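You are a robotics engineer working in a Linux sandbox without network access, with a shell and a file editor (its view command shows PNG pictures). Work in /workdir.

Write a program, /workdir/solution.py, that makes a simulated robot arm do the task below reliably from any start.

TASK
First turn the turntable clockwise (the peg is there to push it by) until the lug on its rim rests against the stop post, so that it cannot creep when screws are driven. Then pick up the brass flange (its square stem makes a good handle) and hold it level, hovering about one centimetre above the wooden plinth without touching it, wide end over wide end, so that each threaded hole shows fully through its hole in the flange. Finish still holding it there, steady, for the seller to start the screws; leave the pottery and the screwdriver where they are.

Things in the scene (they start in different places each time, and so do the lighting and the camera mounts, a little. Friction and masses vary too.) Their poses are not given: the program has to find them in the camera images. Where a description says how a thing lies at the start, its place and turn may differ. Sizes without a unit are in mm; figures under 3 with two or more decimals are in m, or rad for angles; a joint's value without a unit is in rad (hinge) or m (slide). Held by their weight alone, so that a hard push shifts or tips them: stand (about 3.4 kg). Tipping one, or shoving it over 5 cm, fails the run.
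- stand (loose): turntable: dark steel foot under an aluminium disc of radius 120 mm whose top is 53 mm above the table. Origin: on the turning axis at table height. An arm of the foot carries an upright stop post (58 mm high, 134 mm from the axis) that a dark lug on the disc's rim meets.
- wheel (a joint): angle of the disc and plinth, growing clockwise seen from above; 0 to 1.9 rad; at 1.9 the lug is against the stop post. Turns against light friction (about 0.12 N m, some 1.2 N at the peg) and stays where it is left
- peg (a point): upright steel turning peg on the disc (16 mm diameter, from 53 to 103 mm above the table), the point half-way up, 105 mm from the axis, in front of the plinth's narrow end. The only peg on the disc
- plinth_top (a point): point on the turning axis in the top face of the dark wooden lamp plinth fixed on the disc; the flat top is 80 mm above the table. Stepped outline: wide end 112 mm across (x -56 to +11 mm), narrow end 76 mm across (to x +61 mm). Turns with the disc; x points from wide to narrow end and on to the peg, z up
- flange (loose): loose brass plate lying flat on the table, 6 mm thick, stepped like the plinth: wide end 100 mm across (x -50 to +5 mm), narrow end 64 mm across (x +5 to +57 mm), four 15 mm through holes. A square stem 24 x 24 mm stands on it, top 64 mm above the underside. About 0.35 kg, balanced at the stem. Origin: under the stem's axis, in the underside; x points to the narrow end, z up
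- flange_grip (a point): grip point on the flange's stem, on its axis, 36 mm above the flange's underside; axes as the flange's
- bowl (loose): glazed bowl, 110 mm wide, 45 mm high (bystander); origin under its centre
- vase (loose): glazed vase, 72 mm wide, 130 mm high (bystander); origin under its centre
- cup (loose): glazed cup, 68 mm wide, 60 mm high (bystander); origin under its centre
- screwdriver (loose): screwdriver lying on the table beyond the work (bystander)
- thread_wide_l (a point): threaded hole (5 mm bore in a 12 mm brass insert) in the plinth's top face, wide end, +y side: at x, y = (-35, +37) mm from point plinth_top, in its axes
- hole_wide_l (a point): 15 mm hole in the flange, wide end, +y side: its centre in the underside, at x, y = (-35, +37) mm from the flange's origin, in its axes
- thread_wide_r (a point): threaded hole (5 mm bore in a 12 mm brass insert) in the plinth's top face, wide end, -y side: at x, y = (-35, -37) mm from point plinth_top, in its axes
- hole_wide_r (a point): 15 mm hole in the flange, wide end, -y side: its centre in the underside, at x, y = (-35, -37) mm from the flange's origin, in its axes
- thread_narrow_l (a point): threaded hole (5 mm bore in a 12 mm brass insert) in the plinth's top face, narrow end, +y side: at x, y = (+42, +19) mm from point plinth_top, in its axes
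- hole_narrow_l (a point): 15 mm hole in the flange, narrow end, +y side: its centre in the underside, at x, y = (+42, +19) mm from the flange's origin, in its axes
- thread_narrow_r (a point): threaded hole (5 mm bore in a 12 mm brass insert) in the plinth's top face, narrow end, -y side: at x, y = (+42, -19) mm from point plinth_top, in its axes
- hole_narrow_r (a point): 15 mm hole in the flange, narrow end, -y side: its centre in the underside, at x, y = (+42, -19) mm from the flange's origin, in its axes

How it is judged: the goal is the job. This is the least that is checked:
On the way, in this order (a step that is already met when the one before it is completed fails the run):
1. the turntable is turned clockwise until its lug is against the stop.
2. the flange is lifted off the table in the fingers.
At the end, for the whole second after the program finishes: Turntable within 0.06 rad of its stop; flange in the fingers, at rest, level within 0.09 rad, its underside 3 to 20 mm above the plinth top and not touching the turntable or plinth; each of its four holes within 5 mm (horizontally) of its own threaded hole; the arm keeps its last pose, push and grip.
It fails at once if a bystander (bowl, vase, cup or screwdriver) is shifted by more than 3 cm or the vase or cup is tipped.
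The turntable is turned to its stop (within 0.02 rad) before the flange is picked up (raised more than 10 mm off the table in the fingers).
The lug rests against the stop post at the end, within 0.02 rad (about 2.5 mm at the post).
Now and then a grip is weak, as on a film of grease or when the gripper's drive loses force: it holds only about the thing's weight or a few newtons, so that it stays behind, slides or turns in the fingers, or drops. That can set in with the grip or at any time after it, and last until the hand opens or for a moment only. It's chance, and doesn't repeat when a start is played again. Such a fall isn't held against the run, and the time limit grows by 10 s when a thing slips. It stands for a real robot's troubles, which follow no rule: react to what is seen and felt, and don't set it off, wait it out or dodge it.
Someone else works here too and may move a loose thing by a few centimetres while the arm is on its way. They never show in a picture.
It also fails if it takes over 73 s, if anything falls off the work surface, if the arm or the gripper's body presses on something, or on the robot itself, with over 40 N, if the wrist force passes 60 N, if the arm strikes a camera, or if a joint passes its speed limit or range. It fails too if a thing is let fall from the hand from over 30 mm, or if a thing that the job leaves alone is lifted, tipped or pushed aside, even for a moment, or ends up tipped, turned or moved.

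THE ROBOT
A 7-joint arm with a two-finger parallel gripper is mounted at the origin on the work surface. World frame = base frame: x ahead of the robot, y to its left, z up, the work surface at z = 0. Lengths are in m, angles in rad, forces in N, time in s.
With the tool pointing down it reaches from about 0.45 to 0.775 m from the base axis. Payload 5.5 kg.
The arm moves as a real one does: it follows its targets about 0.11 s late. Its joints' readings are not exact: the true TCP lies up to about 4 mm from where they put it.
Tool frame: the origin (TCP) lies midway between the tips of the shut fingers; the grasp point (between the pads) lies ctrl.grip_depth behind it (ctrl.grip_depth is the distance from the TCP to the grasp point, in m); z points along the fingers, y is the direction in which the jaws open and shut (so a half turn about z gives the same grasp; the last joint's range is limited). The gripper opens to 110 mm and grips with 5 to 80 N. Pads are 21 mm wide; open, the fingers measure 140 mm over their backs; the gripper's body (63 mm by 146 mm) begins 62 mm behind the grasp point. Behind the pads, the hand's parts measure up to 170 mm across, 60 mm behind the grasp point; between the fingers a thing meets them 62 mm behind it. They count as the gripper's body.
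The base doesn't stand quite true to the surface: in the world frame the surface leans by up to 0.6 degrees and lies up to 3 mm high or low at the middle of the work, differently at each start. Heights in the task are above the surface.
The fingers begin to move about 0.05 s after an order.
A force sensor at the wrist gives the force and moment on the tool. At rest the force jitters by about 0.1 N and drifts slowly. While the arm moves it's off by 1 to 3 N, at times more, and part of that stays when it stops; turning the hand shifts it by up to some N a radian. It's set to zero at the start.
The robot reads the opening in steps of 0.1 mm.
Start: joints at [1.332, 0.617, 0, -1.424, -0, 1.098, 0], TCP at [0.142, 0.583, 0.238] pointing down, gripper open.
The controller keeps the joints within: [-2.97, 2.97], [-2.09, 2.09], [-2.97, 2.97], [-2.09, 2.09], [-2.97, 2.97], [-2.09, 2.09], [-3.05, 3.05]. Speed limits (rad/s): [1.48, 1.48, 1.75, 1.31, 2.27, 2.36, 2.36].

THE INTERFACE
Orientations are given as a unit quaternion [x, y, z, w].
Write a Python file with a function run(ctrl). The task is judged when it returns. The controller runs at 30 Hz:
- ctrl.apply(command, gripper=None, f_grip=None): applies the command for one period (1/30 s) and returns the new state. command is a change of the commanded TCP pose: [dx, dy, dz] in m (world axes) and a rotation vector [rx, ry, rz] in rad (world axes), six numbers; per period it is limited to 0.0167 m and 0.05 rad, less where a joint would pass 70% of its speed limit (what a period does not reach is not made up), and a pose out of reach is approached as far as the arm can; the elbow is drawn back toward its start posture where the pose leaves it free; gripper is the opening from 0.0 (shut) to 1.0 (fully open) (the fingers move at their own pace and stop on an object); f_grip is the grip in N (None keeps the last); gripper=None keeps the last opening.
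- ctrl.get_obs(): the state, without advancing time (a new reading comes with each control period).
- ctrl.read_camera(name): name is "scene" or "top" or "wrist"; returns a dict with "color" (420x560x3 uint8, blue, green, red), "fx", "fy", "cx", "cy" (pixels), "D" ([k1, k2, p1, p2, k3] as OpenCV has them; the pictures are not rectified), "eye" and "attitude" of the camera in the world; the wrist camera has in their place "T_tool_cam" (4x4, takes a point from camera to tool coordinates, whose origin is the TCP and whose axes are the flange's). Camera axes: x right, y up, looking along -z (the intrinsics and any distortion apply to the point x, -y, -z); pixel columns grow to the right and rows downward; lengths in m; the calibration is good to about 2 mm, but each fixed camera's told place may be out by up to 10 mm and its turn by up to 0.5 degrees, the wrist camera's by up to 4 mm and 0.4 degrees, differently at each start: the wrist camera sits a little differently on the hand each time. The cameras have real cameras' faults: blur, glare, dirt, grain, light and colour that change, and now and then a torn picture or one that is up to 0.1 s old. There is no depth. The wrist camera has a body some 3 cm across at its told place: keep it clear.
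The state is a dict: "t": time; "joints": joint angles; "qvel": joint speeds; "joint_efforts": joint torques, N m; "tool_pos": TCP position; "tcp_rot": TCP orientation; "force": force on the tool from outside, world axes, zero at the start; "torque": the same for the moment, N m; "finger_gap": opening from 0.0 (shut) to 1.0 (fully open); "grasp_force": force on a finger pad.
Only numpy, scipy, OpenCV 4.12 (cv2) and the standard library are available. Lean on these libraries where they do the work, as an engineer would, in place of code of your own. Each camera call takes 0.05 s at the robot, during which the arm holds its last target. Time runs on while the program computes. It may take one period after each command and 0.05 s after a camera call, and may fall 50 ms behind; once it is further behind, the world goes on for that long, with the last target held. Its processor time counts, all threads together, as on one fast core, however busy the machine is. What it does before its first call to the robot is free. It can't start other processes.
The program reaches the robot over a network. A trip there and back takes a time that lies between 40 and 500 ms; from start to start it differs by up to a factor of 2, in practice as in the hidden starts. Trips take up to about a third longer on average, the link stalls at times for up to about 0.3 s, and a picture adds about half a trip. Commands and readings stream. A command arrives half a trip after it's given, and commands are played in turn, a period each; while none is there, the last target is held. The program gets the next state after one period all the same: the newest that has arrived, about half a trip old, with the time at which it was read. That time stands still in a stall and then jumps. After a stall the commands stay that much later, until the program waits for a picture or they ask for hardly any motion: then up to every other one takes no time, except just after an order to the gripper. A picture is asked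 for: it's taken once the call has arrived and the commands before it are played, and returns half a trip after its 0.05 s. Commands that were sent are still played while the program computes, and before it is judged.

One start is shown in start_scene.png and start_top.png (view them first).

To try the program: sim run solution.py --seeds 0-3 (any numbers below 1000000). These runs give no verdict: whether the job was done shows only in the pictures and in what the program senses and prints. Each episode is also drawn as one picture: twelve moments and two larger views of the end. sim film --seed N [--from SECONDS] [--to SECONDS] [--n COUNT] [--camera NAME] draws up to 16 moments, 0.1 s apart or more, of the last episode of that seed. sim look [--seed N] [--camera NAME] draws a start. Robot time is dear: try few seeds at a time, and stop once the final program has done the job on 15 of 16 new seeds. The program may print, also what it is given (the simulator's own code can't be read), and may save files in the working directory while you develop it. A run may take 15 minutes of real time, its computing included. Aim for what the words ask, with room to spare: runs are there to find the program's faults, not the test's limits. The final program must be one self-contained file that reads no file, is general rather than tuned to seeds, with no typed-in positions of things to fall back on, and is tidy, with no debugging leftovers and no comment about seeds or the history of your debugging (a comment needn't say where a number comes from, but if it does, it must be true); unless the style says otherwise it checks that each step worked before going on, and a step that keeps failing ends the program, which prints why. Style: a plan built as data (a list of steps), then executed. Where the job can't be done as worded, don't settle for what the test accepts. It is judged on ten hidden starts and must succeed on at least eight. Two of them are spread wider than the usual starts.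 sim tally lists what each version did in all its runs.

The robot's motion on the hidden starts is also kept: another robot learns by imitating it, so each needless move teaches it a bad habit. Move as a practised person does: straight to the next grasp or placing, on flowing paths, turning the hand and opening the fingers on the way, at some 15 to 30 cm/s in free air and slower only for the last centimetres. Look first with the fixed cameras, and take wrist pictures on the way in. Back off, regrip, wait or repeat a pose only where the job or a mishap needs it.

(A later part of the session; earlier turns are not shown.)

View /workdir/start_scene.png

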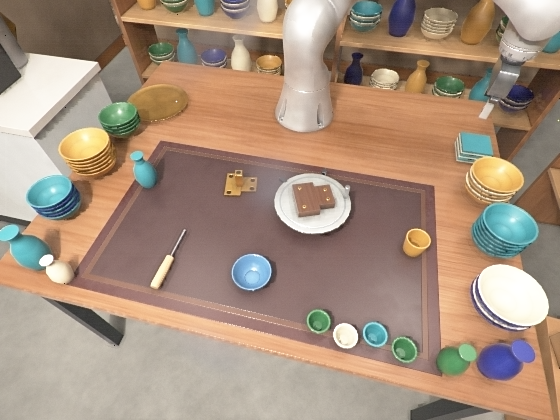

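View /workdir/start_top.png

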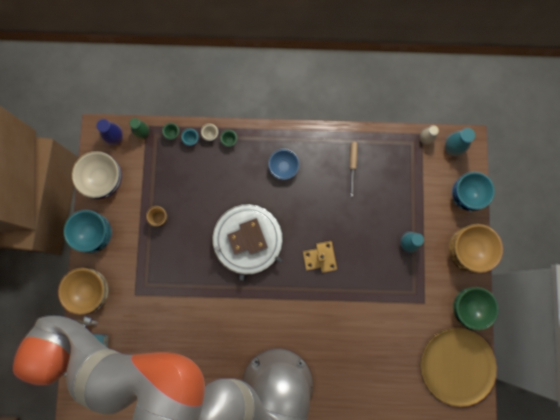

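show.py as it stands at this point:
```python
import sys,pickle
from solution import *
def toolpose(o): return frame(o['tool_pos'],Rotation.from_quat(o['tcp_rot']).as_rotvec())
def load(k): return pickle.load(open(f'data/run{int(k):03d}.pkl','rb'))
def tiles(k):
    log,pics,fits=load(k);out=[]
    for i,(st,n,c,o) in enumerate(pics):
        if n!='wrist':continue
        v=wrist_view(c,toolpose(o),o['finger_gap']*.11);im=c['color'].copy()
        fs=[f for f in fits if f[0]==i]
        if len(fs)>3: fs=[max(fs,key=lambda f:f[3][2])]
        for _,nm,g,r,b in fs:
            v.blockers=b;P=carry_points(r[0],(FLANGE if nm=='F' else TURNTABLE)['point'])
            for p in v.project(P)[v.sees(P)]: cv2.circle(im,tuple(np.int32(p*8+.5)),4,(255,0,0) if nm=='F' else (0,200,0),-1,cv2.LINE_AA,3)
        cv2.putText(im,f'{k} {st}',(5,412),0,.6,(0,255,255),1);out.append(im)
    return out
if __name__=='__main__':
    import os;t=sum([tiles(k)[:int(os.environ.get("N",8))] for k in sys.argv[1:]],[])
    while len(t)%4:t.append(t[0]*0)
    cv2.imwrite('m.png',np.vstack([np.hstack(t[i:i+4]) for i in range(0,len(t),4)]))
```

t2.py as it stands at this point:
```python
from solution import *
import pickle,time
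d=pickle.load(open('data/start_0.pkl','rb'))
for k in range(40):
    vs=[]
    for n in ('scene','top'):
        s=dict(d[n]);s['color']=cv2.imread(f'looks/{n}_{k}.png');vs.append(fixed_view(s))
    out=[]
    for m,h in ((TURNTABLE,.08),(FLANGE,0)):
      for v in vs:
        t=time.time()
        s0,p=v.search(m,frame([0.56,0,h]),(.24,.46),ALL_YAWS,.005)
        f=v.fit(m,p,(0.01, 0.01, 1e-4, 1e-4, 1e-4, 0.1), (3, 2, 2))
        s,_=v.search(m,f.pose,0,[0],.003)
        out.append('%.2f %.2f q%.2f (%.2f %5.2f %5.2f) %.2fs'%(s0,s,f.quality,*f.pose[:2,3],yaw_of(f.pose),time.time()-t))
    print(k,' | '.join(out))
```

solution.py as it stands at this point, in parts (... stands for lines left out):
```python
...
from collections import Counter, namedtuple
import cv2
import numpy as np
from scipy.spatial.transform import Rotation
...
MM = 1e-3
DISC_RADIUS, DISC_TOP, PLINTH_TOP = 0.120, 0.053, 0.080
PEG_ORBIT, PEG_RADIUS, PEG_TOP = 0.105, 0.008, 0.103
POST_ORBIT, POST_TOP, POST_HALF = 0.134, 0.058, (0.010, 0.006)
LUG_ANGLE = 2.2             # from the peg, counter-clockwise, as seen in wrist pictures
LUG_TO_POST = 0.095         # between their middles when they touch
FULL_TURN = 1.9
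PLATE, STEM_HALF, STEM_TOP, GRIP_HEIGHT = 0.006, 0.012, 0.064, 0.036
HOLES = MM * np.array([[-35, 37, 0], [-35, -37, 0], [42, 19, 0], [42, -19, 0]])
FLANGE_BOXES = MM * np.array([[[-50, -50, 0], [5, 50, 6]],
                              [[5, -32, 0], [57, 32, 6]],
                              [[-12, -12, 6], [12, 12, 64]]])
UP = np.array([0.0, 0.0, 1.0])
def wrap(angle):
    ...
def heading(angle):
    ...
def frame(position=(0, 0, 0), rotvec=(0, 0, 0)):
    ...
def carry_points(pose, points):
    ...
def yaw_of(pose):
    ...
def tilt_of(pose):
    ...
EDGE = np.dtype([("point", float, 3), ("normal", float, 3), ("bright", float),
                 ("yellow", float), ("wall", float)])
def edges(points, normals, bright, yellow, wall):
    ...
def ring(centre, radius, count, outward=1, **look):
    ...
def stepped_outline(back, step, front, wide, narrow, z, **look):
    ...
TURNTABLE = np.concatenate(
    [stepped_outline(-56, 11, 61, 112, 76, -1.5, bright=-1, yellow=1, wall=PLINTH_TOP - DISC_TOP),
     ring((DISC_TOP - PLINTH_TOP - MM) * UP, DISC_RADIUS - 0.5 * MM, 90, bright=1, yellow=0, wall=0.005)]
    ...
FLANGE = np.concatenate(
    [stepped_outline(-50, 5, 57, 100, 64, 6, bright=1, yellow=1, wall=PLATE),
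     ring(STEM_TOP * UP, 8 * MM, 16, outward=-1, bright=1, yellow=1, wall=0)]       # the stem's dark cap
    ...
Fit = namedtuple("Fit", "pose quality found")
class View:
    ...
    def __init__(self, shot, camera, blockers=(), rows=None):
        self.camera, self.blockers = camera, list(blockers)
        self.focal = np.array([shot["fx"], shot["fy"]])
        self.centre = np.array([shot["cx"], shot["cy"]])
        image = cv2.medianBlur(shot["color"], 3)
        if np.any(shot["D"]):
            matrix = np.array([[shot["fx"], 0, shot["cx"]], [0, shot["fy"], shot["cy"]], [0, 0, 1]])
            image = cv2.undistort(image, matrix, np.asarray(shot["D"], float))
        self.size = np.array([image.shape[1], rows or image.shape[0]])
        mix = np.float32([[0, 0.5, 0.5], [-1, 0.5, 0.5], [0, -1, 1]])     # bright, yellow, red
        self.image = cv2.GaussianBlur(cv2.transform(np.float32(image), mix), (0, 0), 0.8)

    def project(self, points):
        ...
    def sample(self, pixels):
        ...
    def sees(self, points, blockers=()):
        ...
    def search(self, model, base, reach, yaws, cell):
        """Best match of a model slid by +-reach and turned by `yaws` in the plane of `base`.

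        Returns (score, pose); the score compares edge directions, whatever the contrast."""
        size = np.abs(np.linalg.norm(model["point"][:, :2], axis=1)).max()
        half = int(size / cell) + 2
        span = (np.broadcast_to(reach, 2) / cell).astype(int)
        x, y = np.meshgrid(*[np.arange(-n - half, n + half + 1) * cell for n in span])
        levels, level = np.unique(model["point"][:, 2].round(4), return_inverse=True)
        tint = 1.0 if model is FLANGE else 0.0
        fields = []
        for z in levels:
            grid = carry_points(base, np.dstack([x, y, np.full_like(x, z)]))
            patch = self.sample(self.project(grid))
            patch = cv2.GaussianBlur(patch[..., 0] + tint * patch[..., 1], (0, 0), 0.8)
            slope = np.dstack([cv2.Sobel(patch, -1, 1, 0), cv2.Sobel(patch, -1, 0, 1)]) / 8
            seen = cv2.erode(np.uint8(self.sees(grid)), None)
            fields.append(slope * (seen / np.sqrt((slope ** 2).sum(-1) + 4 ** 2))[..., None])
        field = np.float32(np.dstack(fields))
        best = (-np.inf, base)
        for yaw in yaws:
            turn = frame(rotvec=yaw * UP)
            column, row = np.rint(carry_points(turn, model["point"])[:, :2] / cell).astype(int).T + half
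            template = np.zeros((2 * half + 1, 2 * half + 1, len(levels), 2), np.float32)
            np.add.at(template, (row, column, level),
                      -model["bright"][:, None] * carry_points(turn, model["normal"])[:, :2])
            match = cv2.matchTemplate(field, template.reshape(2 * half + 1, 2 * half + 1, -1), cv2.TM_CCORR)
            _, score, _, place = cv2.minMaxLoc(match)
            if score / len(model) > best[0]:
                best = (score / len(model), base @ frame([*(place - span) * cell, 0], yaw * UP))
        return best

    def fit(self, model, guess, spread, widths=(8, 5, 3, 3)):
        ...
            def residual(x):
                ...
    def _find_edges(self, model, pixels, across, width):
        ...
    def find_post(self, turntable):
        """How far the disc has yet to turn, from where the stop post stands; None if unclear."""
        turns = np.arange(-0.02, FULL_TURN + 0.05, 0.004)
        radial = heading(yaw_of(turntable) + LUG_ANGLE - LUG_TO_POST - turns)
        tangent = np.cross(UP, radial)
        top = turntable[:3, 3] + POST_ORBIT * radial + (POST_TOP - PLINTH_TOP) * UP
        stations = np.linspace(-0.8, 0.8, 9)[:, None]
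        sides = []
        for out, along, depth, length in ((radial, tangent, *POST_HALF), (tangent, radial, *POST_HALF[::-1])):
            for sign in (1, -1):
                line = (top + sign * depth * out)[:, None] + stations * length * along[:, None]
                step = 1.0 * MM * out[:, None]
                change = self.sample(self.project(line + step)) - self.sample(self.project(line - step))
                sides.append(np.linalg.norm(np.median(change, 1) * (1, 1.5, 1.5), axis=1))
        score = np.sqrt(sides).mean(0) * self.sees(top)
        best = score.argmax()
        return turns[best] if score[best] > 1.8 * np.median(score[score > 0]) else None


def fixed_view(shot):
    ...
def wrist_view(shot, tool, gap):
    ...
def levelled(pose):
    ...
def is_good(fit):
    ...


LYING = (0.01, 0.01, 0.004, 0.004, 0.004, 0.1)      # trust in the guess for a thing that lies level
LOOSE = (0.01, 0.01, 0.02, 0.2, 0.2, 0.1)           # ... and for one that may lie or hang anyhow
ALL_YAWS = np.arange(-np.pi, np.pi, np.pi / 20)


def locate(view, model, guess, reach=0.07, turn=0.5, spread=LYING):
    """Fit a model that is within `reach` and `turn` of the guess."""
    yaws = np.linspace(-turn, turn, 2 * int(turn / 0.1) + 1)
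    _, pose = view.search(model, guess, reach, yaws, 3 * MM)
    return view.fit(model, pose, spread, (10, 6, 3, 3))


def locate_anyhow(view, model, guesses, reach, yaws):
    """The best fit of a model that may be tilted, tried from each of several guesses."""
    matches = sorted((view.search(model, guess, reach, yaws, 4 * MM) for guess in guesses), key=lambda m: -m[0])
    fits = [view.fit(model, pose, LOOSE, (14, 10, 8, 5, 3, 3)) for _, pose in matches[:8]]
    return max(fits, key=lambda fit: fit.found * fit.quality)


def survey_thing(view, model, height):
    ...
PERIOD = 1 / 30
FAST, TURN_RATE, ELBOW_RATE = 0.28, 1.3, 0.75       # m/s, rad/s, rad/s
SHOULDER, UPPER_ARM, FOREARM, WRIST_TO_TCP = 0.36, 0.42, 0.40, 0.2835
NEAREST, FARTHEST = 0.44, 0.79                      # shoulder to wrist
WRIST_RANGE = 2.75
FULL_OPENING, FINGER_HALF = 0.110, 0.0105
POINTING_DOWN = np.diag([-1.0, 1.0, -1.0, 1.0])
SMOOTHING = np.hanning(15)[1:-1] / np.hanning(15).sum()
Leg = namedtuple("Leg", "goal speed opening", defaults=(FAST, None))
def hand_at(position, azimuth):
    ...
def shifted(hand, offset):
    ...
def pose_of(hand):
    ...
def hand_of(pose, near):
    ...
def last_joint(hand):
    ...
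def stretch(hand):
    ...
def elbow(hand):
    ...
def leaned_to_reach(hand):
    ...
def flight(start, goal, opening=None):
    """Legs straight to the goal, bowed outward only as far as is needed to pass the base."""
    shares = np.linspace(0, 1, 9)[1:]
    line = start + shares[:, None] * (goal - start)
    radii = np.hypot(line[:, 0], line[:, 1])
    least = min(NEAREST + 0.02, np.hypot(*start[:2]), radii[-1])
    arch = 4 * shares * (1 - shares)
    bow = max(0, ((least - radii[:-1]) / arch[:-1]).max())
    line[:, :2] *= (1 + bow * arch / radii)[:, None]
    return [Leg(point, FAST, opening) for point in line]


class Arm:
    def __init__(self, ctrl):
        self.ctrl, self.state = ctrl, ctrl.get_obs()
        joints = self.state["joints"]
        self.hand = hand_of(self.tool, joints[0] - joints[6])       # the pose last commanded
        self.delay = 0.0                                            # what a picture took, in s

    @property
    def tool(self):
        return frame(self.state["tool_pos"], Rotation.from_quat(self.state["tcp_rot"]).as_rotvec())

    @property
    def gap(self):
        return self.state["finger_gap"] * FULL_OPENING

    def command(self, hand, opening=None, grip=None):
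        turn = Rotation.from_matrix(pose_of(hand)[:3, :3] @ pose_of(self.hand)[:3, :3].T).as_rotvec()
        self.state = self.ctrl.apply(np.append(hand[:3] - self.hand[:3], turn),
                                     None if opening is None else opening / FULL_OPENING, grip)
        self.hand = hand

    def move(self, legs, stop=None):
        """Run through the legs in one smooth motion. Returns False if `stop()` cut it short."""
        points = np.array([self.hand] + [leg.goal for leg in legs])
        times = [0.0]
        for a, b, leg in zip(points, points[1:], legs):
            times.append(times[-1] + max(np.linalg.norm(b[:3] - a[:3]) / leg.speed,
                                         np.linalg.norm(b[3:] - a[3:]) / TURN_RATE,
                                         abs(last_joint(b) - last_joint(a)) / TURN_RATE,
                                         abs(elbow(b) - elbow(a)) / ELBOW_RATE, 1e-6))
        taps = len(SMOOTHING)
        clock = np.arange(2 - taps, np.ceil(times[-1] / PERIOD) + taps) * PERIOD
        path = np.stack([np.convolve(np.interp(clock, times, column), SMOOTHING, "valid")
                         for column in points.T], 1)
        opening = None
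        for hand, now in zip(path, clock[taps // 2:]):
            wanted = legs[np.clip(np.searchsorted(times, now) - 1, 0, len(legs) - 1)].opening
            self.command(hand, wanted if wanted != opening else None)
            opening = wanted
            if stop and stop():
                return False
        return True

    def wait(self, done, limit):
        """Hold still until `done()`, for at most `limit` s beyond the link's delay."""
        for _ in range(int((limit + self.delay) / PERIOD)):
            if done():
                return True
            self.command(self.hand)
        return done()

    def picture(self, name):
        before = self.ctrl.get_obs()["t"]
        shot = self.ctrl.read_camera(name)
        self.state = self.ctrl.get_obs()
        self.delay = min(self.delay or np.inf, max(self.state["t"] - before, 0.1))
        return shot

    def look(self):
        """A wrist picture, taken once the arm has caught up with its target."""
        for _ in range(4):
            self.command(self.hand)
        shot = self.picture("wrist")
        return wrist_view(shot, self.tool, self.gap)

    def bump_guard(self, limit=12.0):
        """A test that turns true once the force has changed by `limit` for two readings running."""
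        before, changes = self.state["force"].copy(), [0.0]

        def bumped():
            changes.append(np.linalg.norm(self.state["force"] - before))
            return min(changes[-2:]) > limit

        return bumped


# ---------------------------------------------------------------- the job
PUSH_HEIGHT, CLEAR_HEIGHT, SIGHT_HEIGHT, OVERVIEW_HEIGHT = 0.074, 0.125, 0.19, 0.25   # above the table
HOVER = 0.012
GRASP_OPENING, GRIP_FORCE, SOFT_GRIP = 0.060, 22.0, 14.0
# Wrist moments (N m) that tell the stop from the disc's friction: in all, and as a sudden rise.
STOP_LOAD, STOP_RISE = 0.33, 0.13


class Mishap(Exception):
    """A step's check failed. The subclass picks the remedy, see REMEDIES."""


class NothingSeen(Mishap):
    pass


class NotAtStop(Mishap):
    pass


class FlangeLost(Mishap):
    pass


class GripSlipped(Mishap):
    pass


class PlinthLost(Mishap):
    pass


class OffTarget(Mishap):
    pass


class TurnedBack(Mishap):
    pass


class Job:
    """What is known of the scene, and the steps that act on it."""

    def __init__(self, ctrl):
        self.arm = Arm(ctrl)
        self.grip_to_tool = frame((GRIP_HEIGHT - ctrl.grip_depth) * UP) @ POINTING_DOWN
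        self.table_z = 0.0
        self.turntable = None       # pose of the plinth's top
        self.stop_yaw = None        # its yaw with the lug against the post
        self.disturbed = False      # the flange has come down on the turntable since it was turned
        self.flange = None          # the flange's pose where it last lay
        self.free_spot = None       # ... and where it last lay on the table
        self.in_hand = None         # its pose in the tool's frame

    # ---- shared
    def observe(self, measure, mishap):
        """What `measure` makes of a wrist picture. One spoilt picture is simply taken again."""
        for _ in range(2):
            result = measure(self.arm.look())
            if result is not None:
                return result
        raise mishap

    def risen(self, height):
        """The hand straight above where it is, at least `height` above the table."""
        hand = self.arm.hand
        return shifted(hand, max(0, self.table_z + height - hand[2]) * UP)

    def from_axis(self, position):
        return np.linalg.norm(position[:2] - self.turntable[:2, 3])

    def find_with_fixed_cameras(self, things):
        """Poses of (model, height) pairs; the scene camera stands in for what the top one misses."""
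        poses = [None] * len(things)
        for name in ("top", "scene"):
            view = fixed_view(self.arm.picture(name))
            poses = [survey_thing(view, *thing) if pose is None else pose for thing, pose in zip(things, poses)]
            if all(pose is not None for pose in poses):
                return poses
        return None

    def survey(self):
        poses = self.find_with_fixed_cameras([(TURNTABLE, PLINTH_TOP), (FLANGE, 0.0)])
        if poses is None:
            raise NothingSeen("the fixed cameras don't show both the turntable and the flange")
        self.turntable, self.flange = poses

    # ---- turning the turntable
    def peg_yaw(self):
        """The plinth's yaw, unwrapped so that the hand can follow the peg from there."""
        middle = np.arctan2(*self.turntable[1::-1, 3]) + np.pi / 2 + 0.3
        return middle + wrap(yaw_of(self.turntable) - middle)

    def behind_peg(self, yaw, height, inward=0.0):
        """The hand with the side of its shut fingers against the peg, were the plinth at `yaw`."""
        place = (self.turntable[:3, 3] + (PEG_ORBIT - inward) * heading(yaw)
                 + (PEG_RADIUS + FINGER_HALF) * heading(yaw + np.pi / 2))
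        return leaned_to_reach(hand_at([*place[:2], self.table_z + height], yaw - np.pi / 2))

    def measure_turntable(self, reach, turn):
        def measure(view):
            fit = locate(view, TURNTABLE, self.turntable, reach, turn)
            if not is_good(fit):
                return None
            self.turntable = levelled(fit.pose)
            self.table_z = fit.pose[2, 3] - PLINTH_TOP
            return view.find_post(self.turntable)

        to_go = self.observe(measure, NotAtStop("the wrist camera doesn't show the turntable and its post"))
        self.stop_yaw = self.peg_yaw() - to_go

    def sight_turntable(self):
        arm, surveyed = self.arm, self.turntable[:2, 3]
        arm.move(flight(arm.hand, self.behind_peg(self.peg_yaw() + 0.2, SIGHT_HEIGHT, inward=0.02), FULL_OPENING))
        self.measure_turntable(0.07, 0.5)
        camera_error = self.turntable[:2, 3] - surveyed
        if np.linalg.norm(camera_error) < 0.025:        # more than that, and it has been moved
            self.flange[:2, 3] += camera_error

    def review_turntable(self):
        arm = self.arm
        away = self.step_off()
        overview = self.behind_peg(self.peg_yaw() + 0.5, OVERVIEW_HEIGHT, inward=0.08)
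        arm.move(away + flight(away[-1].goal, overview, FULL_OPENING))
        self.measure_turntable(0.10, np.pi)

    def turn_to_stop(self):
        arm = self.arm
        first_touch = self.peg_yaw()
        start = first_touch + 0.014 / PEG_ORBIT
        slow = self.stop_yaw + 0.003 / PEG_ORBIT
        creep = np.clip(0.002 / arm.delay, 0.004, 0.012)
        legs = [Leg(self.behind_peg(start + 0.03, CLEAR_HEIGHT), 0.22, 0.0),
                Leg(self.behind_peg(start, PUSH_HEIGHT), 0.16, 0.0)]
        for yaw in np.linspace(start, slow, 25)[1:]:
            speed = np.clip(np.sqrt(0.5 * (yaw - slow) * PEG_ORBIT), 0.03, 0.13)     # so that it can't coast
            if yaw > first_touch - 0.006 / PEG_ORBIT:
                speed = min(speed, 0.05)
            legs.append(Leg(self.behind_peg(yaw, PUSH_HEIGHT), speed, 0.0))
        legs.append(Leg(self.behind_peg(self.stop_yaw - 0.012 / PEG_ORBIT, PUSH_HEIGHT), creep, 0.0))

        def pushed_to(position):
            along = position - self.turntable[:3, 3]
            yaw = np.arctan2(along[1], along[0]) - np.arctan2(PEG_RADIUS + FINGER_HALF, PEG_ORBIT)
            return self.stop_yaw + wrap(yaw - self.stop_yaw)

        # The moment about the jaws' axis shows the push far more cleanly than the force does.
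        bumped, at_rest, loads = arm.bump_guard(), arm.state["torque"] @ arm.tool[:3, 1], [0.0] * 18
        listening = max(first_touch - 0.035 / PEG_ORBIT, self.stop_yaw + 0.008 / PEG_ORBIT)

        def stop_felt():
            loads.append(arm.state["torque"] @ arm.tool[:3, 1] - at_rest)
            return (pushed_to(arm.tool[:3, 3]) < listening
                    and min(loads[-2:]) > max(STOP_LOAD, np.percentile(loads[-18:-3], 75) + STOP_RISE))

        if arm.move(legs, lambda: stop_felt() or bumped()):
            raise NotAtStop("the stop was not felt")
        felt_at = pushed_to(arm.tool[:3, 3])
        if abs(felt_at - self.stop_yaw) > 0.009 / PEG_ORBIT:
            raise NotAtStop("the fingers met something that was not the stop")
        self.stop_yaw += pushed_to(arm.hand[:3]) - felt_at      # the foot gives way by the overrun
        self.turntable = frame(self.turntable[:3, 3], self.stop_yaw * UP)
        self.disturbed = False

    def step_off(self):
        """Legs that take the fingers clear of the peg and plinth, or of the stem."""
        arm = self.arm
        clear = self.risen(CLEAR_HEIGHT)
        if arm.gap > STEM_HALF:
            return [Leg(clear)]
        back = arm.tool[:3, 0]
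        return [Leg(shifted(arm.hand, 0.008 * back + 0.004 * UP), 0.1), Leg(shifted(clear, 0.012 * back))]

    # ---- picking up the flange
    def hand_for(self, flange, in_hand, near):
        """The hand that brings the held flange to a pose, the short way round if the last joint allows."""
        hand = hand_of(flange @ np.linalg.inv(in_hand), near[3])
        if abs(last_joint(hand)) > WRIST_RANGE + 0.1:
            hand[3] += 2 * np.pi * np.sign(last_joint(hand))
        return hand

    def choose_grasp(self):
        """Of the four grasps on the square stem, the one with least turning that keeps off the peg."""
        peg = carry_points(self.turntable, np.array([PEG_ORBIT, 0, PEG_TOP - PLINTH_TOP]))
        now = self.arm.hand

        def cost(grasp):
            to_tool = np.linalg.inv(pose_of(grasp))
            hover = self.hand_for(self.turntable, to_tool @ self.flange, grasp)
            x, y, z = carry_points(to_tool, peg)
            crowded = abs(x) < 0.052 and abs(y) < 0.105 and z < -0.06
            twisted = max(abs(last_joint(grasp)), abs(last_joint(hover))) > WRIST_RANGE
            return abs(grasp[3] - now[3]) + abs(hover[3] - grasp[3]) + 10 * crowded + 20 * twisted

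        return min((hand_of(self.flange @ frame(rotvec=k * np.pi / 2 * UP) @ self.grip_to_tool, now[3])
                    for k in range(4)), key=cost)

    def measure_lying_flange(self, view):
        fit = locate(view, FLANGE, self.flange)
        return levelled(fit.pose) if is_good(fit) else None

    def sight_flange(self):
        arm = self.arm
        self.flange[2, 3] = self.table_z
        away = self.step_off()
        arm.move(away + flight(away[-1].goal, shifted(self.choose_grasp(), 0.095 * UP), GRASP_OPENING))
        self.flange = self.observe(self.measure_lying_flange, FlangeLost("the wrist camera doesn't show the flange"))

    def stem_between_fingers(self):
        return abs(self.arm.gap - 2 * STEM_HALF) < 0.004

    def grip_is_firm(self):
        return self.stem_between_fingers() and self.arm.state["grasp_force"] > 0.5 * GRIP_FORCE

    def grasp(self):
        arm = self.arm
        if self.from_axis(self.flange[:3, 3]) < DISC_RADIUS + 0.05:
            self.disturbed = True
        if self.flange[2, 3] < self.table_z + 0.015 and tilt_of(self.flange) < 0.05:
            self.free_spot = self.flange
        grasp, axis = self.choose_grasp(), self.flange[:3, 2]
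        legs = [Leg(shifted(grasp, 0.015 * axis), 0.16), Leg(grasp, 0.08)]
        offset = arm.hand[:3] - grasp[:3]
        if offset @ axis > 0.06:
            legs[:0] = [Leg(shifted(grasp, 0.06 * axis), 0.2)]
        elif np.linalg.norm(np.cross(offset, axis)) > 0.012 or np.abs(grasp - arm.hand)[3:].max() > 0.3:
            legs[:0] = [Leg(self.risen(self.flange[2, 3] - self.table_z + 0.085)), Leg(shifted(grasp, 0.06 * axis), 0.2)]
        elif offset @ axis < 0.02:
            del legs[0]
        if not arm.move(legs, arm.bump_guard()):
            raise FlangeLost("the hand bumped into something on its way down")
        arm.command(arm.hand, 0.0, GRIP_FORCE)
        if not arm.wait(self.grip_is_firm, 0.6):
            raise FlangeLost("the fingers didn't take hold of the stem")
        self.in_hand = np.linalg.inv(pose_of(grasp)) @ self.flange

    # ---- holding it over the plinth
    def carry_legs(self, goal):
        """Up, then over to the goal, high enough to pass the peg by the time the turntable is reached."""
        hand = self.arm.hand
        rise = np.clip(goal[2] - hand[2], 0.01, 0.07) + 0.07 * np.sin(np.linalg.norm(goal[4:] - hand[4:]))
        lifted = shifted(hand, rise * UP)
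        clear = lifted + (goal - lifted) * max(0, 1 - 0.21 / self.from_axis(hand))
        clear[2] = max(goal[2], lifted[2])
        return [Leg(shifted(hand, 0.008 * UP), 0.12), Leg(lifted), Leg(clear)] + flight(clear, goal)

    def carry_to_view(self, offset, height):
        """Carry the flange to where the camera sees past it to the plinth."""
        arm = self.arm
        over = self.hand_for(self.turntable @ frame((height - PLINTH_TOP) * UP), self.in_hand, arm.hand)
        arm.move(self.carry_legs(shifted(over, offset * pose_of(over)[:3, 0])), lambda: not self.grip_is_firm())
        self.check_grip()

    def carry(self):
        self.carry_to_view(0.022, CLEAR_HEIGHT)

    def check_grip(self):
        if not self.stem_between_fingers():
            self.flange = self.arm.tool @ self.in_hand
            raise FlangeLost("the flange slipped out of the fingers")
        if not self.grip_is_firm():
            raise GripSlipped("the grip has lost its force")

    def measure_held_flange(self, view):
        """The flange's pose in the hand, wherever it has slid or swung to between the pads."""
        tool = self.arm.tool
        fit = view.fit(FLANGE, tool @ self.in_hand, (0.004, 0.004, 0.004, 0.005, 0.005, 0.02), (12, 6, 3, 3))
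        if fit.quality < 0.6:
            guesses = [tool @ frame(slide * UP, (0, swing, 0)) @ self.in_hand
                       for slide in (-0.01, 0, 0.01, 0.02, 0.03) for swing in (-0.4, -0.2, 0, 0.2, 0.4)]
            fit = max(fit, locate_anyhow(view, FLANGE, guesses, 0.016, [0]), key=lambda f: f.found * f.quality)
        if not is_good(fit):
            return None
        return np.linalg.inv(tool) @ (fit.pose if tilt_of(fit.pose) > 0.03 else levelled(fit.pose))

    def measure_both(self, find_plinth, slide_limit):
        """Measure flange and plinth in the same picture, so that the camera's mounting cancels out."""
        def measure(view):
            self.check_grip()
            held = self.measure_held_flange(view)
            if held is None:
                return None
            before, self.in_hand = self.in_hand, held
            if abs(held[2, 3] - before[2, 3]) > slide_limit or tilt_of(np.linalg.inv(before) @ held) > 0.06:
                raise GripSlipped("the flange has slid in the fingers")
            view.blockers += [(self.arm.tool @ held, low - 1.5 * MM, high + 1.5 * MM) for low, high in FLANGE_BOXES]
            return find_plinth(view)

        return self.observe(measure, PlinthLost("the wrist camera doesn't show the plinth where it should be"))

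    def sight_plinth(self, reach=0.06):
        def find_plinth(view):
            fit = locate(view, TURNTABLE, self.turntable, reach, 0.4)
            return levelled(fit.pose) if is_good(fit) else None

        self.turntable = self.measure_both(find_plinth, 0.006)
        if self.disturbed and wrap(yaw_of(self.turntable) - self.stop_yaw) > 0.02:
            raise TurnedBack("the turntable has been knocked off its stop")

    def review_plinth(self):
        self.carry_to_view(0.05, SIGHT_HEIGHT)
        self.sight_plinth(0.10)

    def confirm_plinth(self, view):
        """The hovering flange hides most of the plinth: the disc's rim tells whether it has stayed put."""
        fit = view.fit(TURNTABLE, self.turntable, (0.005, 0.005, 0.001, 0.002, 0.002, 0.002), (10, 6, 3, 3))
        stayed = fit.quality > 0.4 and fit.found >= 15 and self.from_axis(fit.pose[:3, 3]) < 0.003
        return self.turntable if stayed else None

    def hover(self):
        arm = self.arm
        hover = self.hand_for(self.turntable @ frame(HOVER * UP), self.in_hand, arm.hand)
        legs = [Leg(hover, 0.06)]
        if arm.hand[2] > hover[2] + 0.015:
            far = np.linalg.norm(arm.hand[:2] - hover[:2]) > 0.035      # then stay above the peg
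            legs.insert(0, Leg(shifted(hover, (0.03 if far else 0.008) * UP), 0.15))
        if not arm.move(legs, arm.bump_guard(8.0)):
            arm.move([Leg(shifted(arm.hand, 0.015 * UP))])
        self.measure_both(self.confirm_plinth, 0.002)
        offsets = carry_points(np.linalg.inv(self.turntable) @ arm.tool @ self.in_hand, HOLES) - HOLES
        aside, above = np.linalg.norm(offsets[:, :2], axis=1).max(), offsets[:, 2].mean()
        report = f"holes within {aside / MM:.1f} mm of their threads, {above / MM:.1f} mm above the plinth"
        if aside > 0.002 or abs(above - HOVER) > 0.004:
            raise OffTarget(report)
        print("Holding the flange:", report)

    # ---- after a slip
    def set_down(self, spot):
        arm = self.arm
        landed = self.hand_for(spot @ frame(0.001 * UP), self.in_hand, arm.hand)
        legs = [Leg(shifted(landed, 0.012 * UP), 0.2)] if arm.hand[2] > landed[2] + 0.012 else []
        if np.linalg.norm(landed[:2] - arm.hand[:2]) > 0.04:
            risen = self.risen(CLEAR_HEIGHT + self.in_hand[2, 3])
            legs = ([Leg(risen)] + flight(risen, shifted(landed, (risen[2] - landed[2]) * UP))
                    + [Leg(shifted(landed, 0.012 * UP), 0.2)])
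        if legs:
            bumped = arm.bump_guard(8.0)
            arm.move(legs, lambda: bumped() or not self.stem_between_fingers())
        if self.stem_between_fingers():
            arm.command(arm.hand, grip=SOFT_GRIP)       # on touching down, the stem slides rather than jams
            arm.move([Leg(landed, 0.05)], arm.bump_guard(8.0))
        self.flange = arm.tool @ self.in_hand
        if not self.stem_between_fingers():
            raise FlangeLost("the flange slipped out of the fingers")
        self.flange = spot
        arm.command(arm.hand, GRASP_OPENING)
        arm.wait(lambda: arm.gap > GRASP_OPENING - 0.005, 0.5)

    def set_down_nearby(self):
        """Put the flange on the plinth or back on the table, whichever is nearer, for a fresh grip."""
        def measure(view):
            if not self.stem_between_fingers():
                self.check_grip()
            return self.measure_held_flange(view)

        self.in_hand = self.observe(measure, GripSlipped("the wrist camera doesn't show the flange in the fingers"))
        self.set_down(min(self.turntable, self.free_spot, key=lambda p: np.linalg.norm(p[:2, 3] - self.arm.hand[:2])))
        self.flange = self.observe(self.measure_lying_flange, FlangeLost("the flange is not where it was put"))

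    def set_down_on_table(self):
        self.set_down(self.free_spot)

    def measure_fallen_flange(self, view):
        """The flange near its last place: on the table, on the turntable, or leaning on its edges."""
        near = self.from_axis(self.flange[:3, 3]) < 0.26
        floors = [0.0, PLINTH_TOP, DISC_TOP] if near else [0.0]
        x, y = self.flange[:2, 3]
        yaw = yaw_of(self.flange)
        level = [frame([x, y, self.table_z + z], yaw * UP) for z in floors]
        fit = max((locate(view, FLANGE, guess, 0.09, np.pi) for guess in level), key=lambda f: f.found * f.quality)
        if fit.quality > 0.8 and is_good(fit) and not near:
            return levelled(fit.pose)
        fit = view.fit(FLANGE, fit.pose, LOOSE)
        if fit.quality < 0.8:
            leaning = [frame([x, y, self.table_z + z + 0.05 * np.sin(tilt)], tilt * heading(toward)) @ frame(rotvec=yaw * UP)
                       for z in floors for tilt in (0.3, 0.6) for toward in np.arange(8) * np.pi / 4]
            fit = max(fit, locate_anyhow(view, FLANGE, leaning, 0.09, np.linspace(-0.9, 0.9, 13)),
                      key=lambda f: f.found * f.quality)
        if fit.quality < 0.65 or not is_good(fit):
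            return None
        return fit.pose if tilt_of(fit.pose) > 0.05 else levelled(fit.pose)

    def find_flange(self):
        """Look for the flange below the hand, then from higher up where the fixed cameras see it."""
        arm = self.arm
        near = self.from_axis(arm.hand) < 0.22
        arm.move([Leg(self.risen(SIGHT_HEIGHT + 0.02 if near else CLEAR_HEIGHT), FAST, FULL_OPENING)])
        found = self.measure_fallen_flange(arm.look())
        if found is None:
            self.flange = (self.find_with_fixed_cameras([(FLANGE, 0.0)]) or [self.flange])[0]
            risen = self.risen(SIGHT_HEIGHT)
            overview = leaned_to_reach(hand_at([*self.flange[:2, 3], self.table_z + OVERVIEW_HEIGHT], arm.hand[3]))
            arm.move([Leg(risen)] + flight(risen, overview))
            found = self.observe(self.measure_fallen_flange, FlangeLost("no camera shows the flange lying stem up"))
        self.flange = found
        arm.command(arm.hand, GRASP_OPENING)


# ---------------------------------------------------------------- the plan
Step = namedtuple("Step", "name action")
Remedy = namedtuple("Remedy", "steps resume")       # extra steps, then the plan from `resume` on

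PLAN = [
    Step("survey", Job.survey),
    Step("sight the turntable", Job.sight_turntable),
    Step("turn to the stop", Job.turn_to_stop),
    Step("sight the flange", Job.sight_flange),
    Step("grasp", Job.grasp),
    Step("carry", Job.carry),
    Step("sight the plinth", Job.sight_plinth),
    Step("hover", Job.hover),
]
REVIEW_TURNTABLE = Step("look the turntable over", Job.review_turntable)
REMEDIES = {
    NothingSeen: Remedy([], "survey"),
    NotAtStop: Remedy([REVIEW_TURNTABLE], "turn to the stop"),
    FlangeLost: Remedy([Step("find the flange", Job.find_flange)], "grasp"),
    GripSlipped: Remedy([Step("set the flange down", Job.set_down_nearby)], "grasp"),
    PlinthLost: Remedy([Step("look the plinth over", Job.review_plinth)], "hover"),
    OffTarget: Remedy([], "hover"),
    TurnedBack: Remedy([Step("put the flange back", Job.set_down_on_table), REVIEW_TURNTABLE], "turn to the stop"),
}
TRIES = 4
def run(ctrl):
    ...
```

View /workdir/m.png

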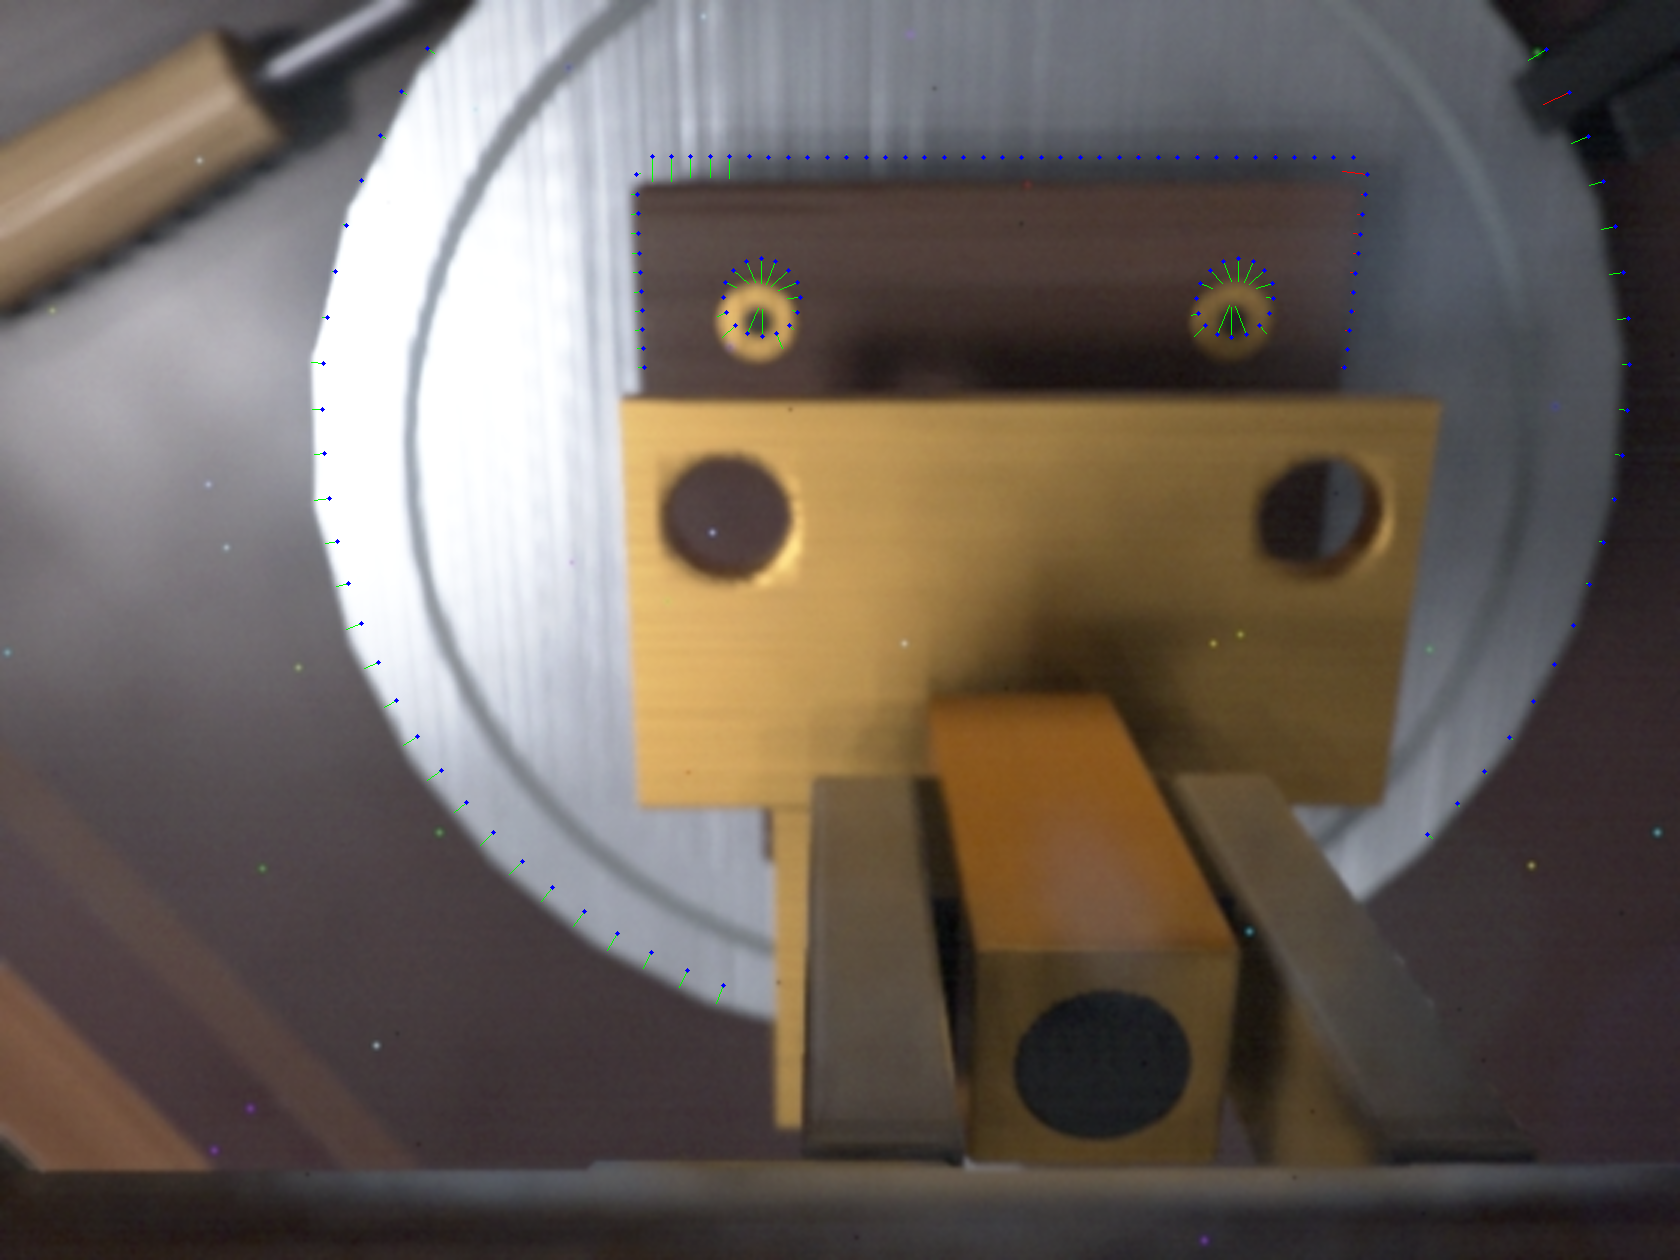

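```bash
cd /workdir; cp solution.py old.py; python3 - <<'E'
s=open('solution.py').read()
s=s.replace('''        mix = np.float32([[0, 0.5, 0.5], [-1, 0.5, 0.5], [0, -1, 1]])     # bright, yellow, red''','''        mix = np.float32([[0, 0.5, 0.5], [-2, 1, 1], [0, -2, 2]])       # bright, yellow, red''')
s=s.replace("np.median(change, 1) * (1, 1.5, 1.5)","np.median(change, 1) * (1, 0.75, 0.75)")
a=s.index("        levels, level = np.unique(");b=s.index("        field = np.float32(")
s=s[:a]+'''        kinds, kind = np.unique(np.column_stack([model["point"][:, 2].round(4), model["bright"], model["yellow"]]),
                                axis=0, return_inverse=True)
        fields = []
        for z, bright, yellow in kinds:
            grid = carry_points(base, np.dstack([x, y, np.full_like(x, z)]))
            patch = cv2.GaussianBlur(self.sample(self.project(grid)) @ np.float32([bright, yellow, 0]), (0, 0), 0.8)
            slope = np.dstack([cv2.Sobel(patch, -1, 1, 0), cv2.Sobel(patch, -1, 0, 1)]) / 8
            seen = cv2.erode(np.uint8(self.sees(grid)), None)
            fields.append(slope * (seen / np.sqrt((slope ** 2).sum(-1) + 6 ** 2))[..., None])
'''+s[b:]
s=s.replace("len(levels), 2)","len(kinds), 2)").replace('''(row, column, level),
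                      -model["bright"][:, None] * carry_points(turn, model["normal"])[:, :2])''','''(row, column, kind.ravel()), -carry_points(turn, model["normal"])[:, :2])''')
s=s.replace('''    return view.fit(model, pose, spread, (10, 6, 3, 3))
''','''    return best_of(view.fit(model, start, LYING, (10, 6, 3, 3)) for start in (pose, guess))
''').replace("def locate(view, model, guess, reach=0.07, turn=0.5, spread=LYING):","def locate(view, model, guess, reach=0.07, turn=0.5):")
s=s.replace('''LYING = (''','''def best_of(fits):
    return max(fits, key=lambda fit: fit.found * fit.quality)


LYING = (''')
s=s.replace('''    fits = [view.fit(model, pose, LOOSE, (14, 10, 8, 5, 3, 3)) for _, pose in matches[:8]]
    return max(fits, key=lambda fit: fit.found * fit.quality)''','''    return best_of(view.fit(model, pose, LOOSE, (14, 10, 8, 5, 3, 3)) for _, pose in matches[:8])''')
s=s.replace("max(fit, locate_anyhow(view, FLANGE, guesses, 0.016, [0]), key=lambda f: f.found * f.quality)","best_of([fit, locate_anyhow(view, FLANGE, guesses, 0.016, [0])])")
s=s.replace("max((locate(view, FLANGE, guess, 0.09, np.pi) for guess in level), key=lambda f: f.found * f.quality)","best_of(locate(view, FLANGE, guess, 0.09, np.pi) for guess in level)")
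s=s.replace('''max(fit, locate_anyhow(view, FLANGE, leaning, 0.09, np.linspace(-0.9, 0.9, 13)),
                      key=lambda f: f.found * f.quality)''','''best_of([fit, locate_anyhow(view, FLANGE, leaning, 0.09, np.linspace(-0.9, 0.9, 13))])''')
open('solution.py','w').write(s)
E
cat > reg.py <<'E'
import importlib,sys,glob,time,pickle,numpy as np,cv2
from show import toolpose,load
S=importlib.import_module(sys.argv[1]);rng=np.random.default_rng(0)
def degrade(im,m):
    im=im.astype('f4')
    if m==1: im=im*.45+rng.normal(0,5,im.shape)
    if m==2: im=cv2.GaussianBlur(im,(0,0),1.5)*1.4
    if m==3: im=im*(1.15,1,.8)+rng.normal(0,9,im.shape)
    return im.clip(0,255).astype('u1')
res={};T=[]
for k in range(3,len(glob.glob('data/run*'))):
    log,pics,fits=load(k)
    for st,nm in (('sight the turntable','T'),('sight the flange','F'),('sight the plinth','T')):
        fs=[f for f in fits if pics[f[0]][0]==st and f[1]==nm]
        if not fs: continue
        i,_,g,r,b=max([f for f in fs if f[0]==fs[0][0]],key=lambda f:f[3][2]);_,n,c,o=pics[i];ref=S.levelled(r[0])
        if k==18 and st=='sight the plinth': ref=S.frame([.6455,-.1963,.084],.948*S.UP)
        post0=None
        for m in range(4):
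            cc=dict(c);cc['color']=degrade(c['color'],m)
            v=S.wrist_view(cc,toolpose(o),o['finger_gap']*.11);v.blockers=b
            guess=ref@S.frame([*rng.uniform(-.04,.04,2),rng.uniform(-.005,.005)],rng.uniform(-.3,.3)*S.UP)
            t=time.time();f=S.locate(v,S.FLANGE if nm=='F' else S.TURNTABLE,guess);T.append(time.time()-t)
            e=(S.carry_points(S.levelled(f.pose),S.HOLES)-S.carry_points(ref,S.HOLES))*1e3
            exy,ez=np.linalg.norm(e[:,:2],axis=1).max(),e[0,2]
            res.setdefault((st,m),[]).append((exy,abs(ez),f.quality))
            if exy>1.5 or abs(ez)>3 or not S.is_good(f):print(' ',k,st,m,'%.1f %.1f q%.2f'%(exy,ez,f.quality),f.found)
            if st=='sight the turntable':
                p=v.find_post(S.levelled(f.pose))
                if m==0:post0=p
                if p is None or post0 is None or abs(p-post0)>.02:print('  post',k,m,post0,p)
for k,r in res.items(): r=np.array(r);print(k,'xy max %.1f z max %.1f q min %.2f med %.2f'%(r[:,0].max(),r[:,1].max(),r[:,2].min(),np.median(r[:,2])))
print('time',np.mean(T))
E
python3 reg.py old & python3 reg.py solution > r2.txt; wait; echo NEW; cat r2.txt; python3 cal.py | sed -n 5p; sed -i "s/for v in vs:/for v in vs[::-1]:/" t2.py; python3 t2.py | awk '{print $1,"T",$2,$3,$(NF-27),"|",$0}' | cut -d'|' -f2,4 | head -40
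```

```text
  4 sight the flange 2 1.3 4.8 q0.12 26
  post 13 1 1.616 None
  18 sight the plinth 0 3.7 0.4 q0.46 63
  18 sight the plinth 2 3.9 1.4 q0.53 73
('sight the turntable', 0) xy max 0.7 z max 2.1 q min 0.84 med 0.94
('sight the turntable', 1) xy max 0.6 z max 2.0 q min 0.80 med 0.90
('sight the turntable', 2) xy max 1.0 z max 2.5 q min 0.73 med 0.85
('sight the turntable', 3) xy max 0.5 z max 2.0 q min 0.81 med 0.92
('sight the flange', 0) xy max 0.3 z max 0.8 q min 0.91 med 0.97
('sight the flange', 1) xy max 0.3 z max 0.8 q min 0.91 med 0.96
('sight the flange', 2) xy max 1.3 z max 4.8 q min 0.12 med 0.89
('sight the flange', 3) xy max 0.4 z max 0.9 q min 0.92 med 0.96
('sight the plinth', 0) xy max 3.7 z max 2.6 q min 0.46 med 0.91
('sight the plinth', 1) xy max 0.9 z max 2.3 q min 0.61 med 0.84
('sight the plinth', 2) xy max 3.9 z max 3.0 q min 0.53 med 0.88
('sight the plinth', 3) xy max 0.6 z max 2.4 q min 0.70 med 0.88
time 0.05898161605000496
NEW
  4 sight the flange 2 2.2 6.8 q0.19 40
  post 13 1 1.616 None
('sight the turntable', 0) xy max 0.5 z max 1.8 q min 0.88 med 0.96
('sight the turntable', 1) xy max 0.6 z max 1.9 q min 0.81 med 0.91
('sight the turntable', 2) xy max 1.0 z max 2.4 q min 0.76 med 0.89
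('sight the turntable', 3) xy max 0.4 z max 1.8 q min 0.82 med 0.93
('sight the flange', 0) xy max 0.4 z max 0.9 q min 0.91 med 0.97
('sight the flange', 1) xy max 0.4 z max 0.8 q min 0.89 med 0.95
('sight the flange', 2) xy max 2.2 z max 6.8 q min 0.19 med 0.87
('sight the flange', 3) xy max 0.4 z max 0.9 q min 0.92 med 0.94
('sight the plinth', 0) xy max 0.7 z max 2.4 q min 0.75 med 0.93
('sight the plinth', 1) xy max 0.7 z max 1.7 q min 0.71 med 0.84
('sight the plinth', 2) xy max 0.6 z max 2.6 q min 0.57 med 0.90
('sight the plinth', 3) xy max 0.4 z max 1.7 q min 0.70 med 0.87
time 0.06233030060927073
(-1.5, 0, 119.5, -1, 7.8) table [3.2 0.8 0.6 3.7 6.4 2.  2.9 4.8] gap err [ 1.4  0.5 -0.1  2.7] q 0.891
 0 0.90 0.89 q1.00 (0.56  0.11  1.72) 0.26s | 0.71 0.86 q1.00 (0.53 -0.22  2.07) 0.15s 
 1 0.91 0.92 q1.00 (0.54 -0.08  2.14) 0.25s | 0.65 0.82 q1.00 (0.45  0.21  1.95) 0.14s 
 2 0.92 0.92 q0.98 (0.51  0.15  1.22) 0.25s | 0.63 0.78 q1.00 (0.59 -0.06  0.27) 0.14s 
 3 0.89 0.92 q0.98 (0.60 -0.22  1.95) 0.25s | 0.63 0.81 q1.00 (0.64  0.05  0.11) 0.14s 
 4 0.90 0.92 q0.99 (0.57  0.19  1.64) 0.26s | 0.63 0.79 q1.00 (0.55 -0.23  2.11) 0.14s 
 5 0.93 0.94 q0.99 (0.43 -0.22  1.46) 0.25s | 0.70 0.86 q1.00 (0.45  0.18 -1.10) 0.15s 
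 6 0.91 0.91 q0.99 (0.53  0.16  1.84) 0.26s | 0.67 0.87 q1.00 (0.52 -0.17  2.25) 0.15s 
 7 0.90 0.92 q0.98 (0.56 -0.23  1.73) 0.25s | 0.65 0.82 q1.00 (0.48  0.05 -1.08) 0.14s 
 8 0.90 0.89 q0.97 (0.53  0.26  2.51) 0.26s | 0.62 0.80 q1.00 (0.51 -0.26 -1.06) 0.14s 
 9 0.91 0.94 q1.00 (0.45 -0.23  1.82) 0.26s | 0.65 0.79 q1.00 (0.54  0.21 -0.48) 0.15s 
 10 0.94 0.94 q0.97 (0.54  0.12  1.86) 0.26s | 0.65 0.82 q1.00 (0.48 -0.27 -1.38) 0.15s 
 11 0.82 0.82 q0.94 (0.49  0.06  1.52) 0.27s | 0.60 0.76 q1.00 (0.45 -0.24  1.68) 0.15s 
 12 0.93 0.93 q0.87 (0.50 -0.22  1.28) 0.27s | 0.63 0.85 q1.00 (0.56  0.27 -2.44) 0.15s 
 13 0.90 0.92 q0.99 (0.52 -0.25  1.31) 0.25s | 0.64 0.84 q1.00 (0.59  0.23 -0.49) 0.14s 
 14 0.86 0.85 q0.85 (0.66 -0.20  2.72) 0.26s | 0.65 0.85 q1.00 (0.64  0.27  2.56) 0.14s 
 15 0.89 0.93 q0.87 (0.51  0.09  1.33) 0.26s | 0.64 0.85 q1.00 (0.49 -0.24 -2.26) 0.14s 
 16 0.90 0.93 q0.93 (0.63 -0.11  2.00) 0.23s | 0.62 0.79 q1.00 (0.57  0.18  3.10) 0.13s 
 17 0.94 0.95 q0.99 (0.61  0.15  1.55) 0.24s | 0.65 0.84 q1.00 (0.63 -0.19 -1.03) 0.13s 
 18 0.92 0.95 q0.99 (0.55 -0.15  2.00) 0.23s | 0.65 0.81 q1.00 (0.64  0.12  2.71) 0.13s 
 19 0.91 0.92 q0.97 (0.59 -0.06  1.59) 0.25s | 0.65 0.80 q1.00 (0.54  0.24  0.16) 0.14s 
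 20 0.93 0.93 q0.96 (0.58 -0.14  1.89) 0.25s | 0.63 0.83 q1.00 (0.51  0.11  2.10) 0.14s 
 21 0.92 0.92 q0.98 (0.52  0.11  1.71) 0.25s | 0.68 0.82 q1.00 (0.59 -0.12 -0.27) 0.15s 
 22 0.93 0.92 q0.98 (0.57 -0.27  2.21) 0.33s | 0.63 0.83 q0.99 (0.51  0.03  2.22) 0.17s 
 23 0.90 0.92 q0.90 (0.57  0.10  2.15) 0.31s | 0.60 0.80 q1.00 (0.67 -0.11  1.93) 0.17s 
 24 0.89 0.90 q0.92 (0.49 -0.13  1.75) 0.33s | 0.65 0.84 q1.00 (0.55  0.10  1.57) 0.17s 
 25 0.90 0.93 q0.97 (0.43  0.22  1.78) 0.32s | 0.62 0.82 q1.00 (0.55 -0.13 -1.90) 0.19s 
 26 0.91 0.92 q0.98 (0.59  0.22  2.48) 0.34s | 0.61 0.80 q1.00 (0.53 -0.27  0.09) 0.18s 
 27 0.91 0.91 q0.98 (0.57 -0.21  1.73) 0.32s | 0.65 0.83 q1.00 (0.54  0.24  3.13) 0.19s 
 28 0.88 0.89 q0.94 (0.48  0.26  1.37) 0.32s | 0.64 0.79 q0.99 (0.48 -0.09  1.72) 0.19s 
 29 0.90 0.93 q0.86 (0.52  0.25  1.35) 0.32s | 0.65 0.82 q1.00 (0.53 -0.17 -2.71) 0.17s 
 30 0.91 0.93 q0.96 (0.43  0.23  2.47) 0.32s | 0.66 0.83 q1.00 (0.49 -0.19 -2.21) 0.18s 
 31 0.91 0.90 q0.94 (0.59 -0.15  1.45) 0.32s | 0.69 0.83 q1.00 (0.45  0.13  0.33) 0.18s 
 32 0.88 0.87 q0.97 (0.55 -0.18  1.41) 0.34s | 0.66 0.85 q1.00 (0.55  0.05 -3.10) 0.18s 
 33 0.93 0.93 q0.96 (0.61 -0.15  1.87) 0.34s | 0.65 0.86 q1.00 (0.50  0.11  0.55) 0.20s 
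 34 0.92 0.93 q0.91 (0.46  0.16  1.87) 0.36s | 0.63 0.80 q1.00 (0.50 -0.13  1.09) 0.19s 
 35 0.90 0.93 q0.87 (0.49 -0.31  2.60) 0.35s | 0.68 0.84 q1.00 (0.43  0.20  0.50) 0.20s 
 36 0.88 0.93 q0.98 (0.42  0.26  2.13) 0.35s | 0.64 0.82 q1.00 (0.62 -0.20  1.85) 0.19s 
 37 0.93 0.91 q0.94 (0.58 -0.18  2.66) 0.35s | 0.69 0.84 q1.00 (0.61  0.13  2.50) 0.19s 
 38 0.89 0.91 q0.92 (0.47  0.14  1.99) 0.33s | 0.64 0.83 q1.00 (0.53 -0.31 -1.18) 0.20s 
 39 0.87 0.88 q0.80 (0.53 -0.08  1.54) 0.34s | 0.62 0.81 q1.00 (0.52  0.11  1.51) 0.19s
```

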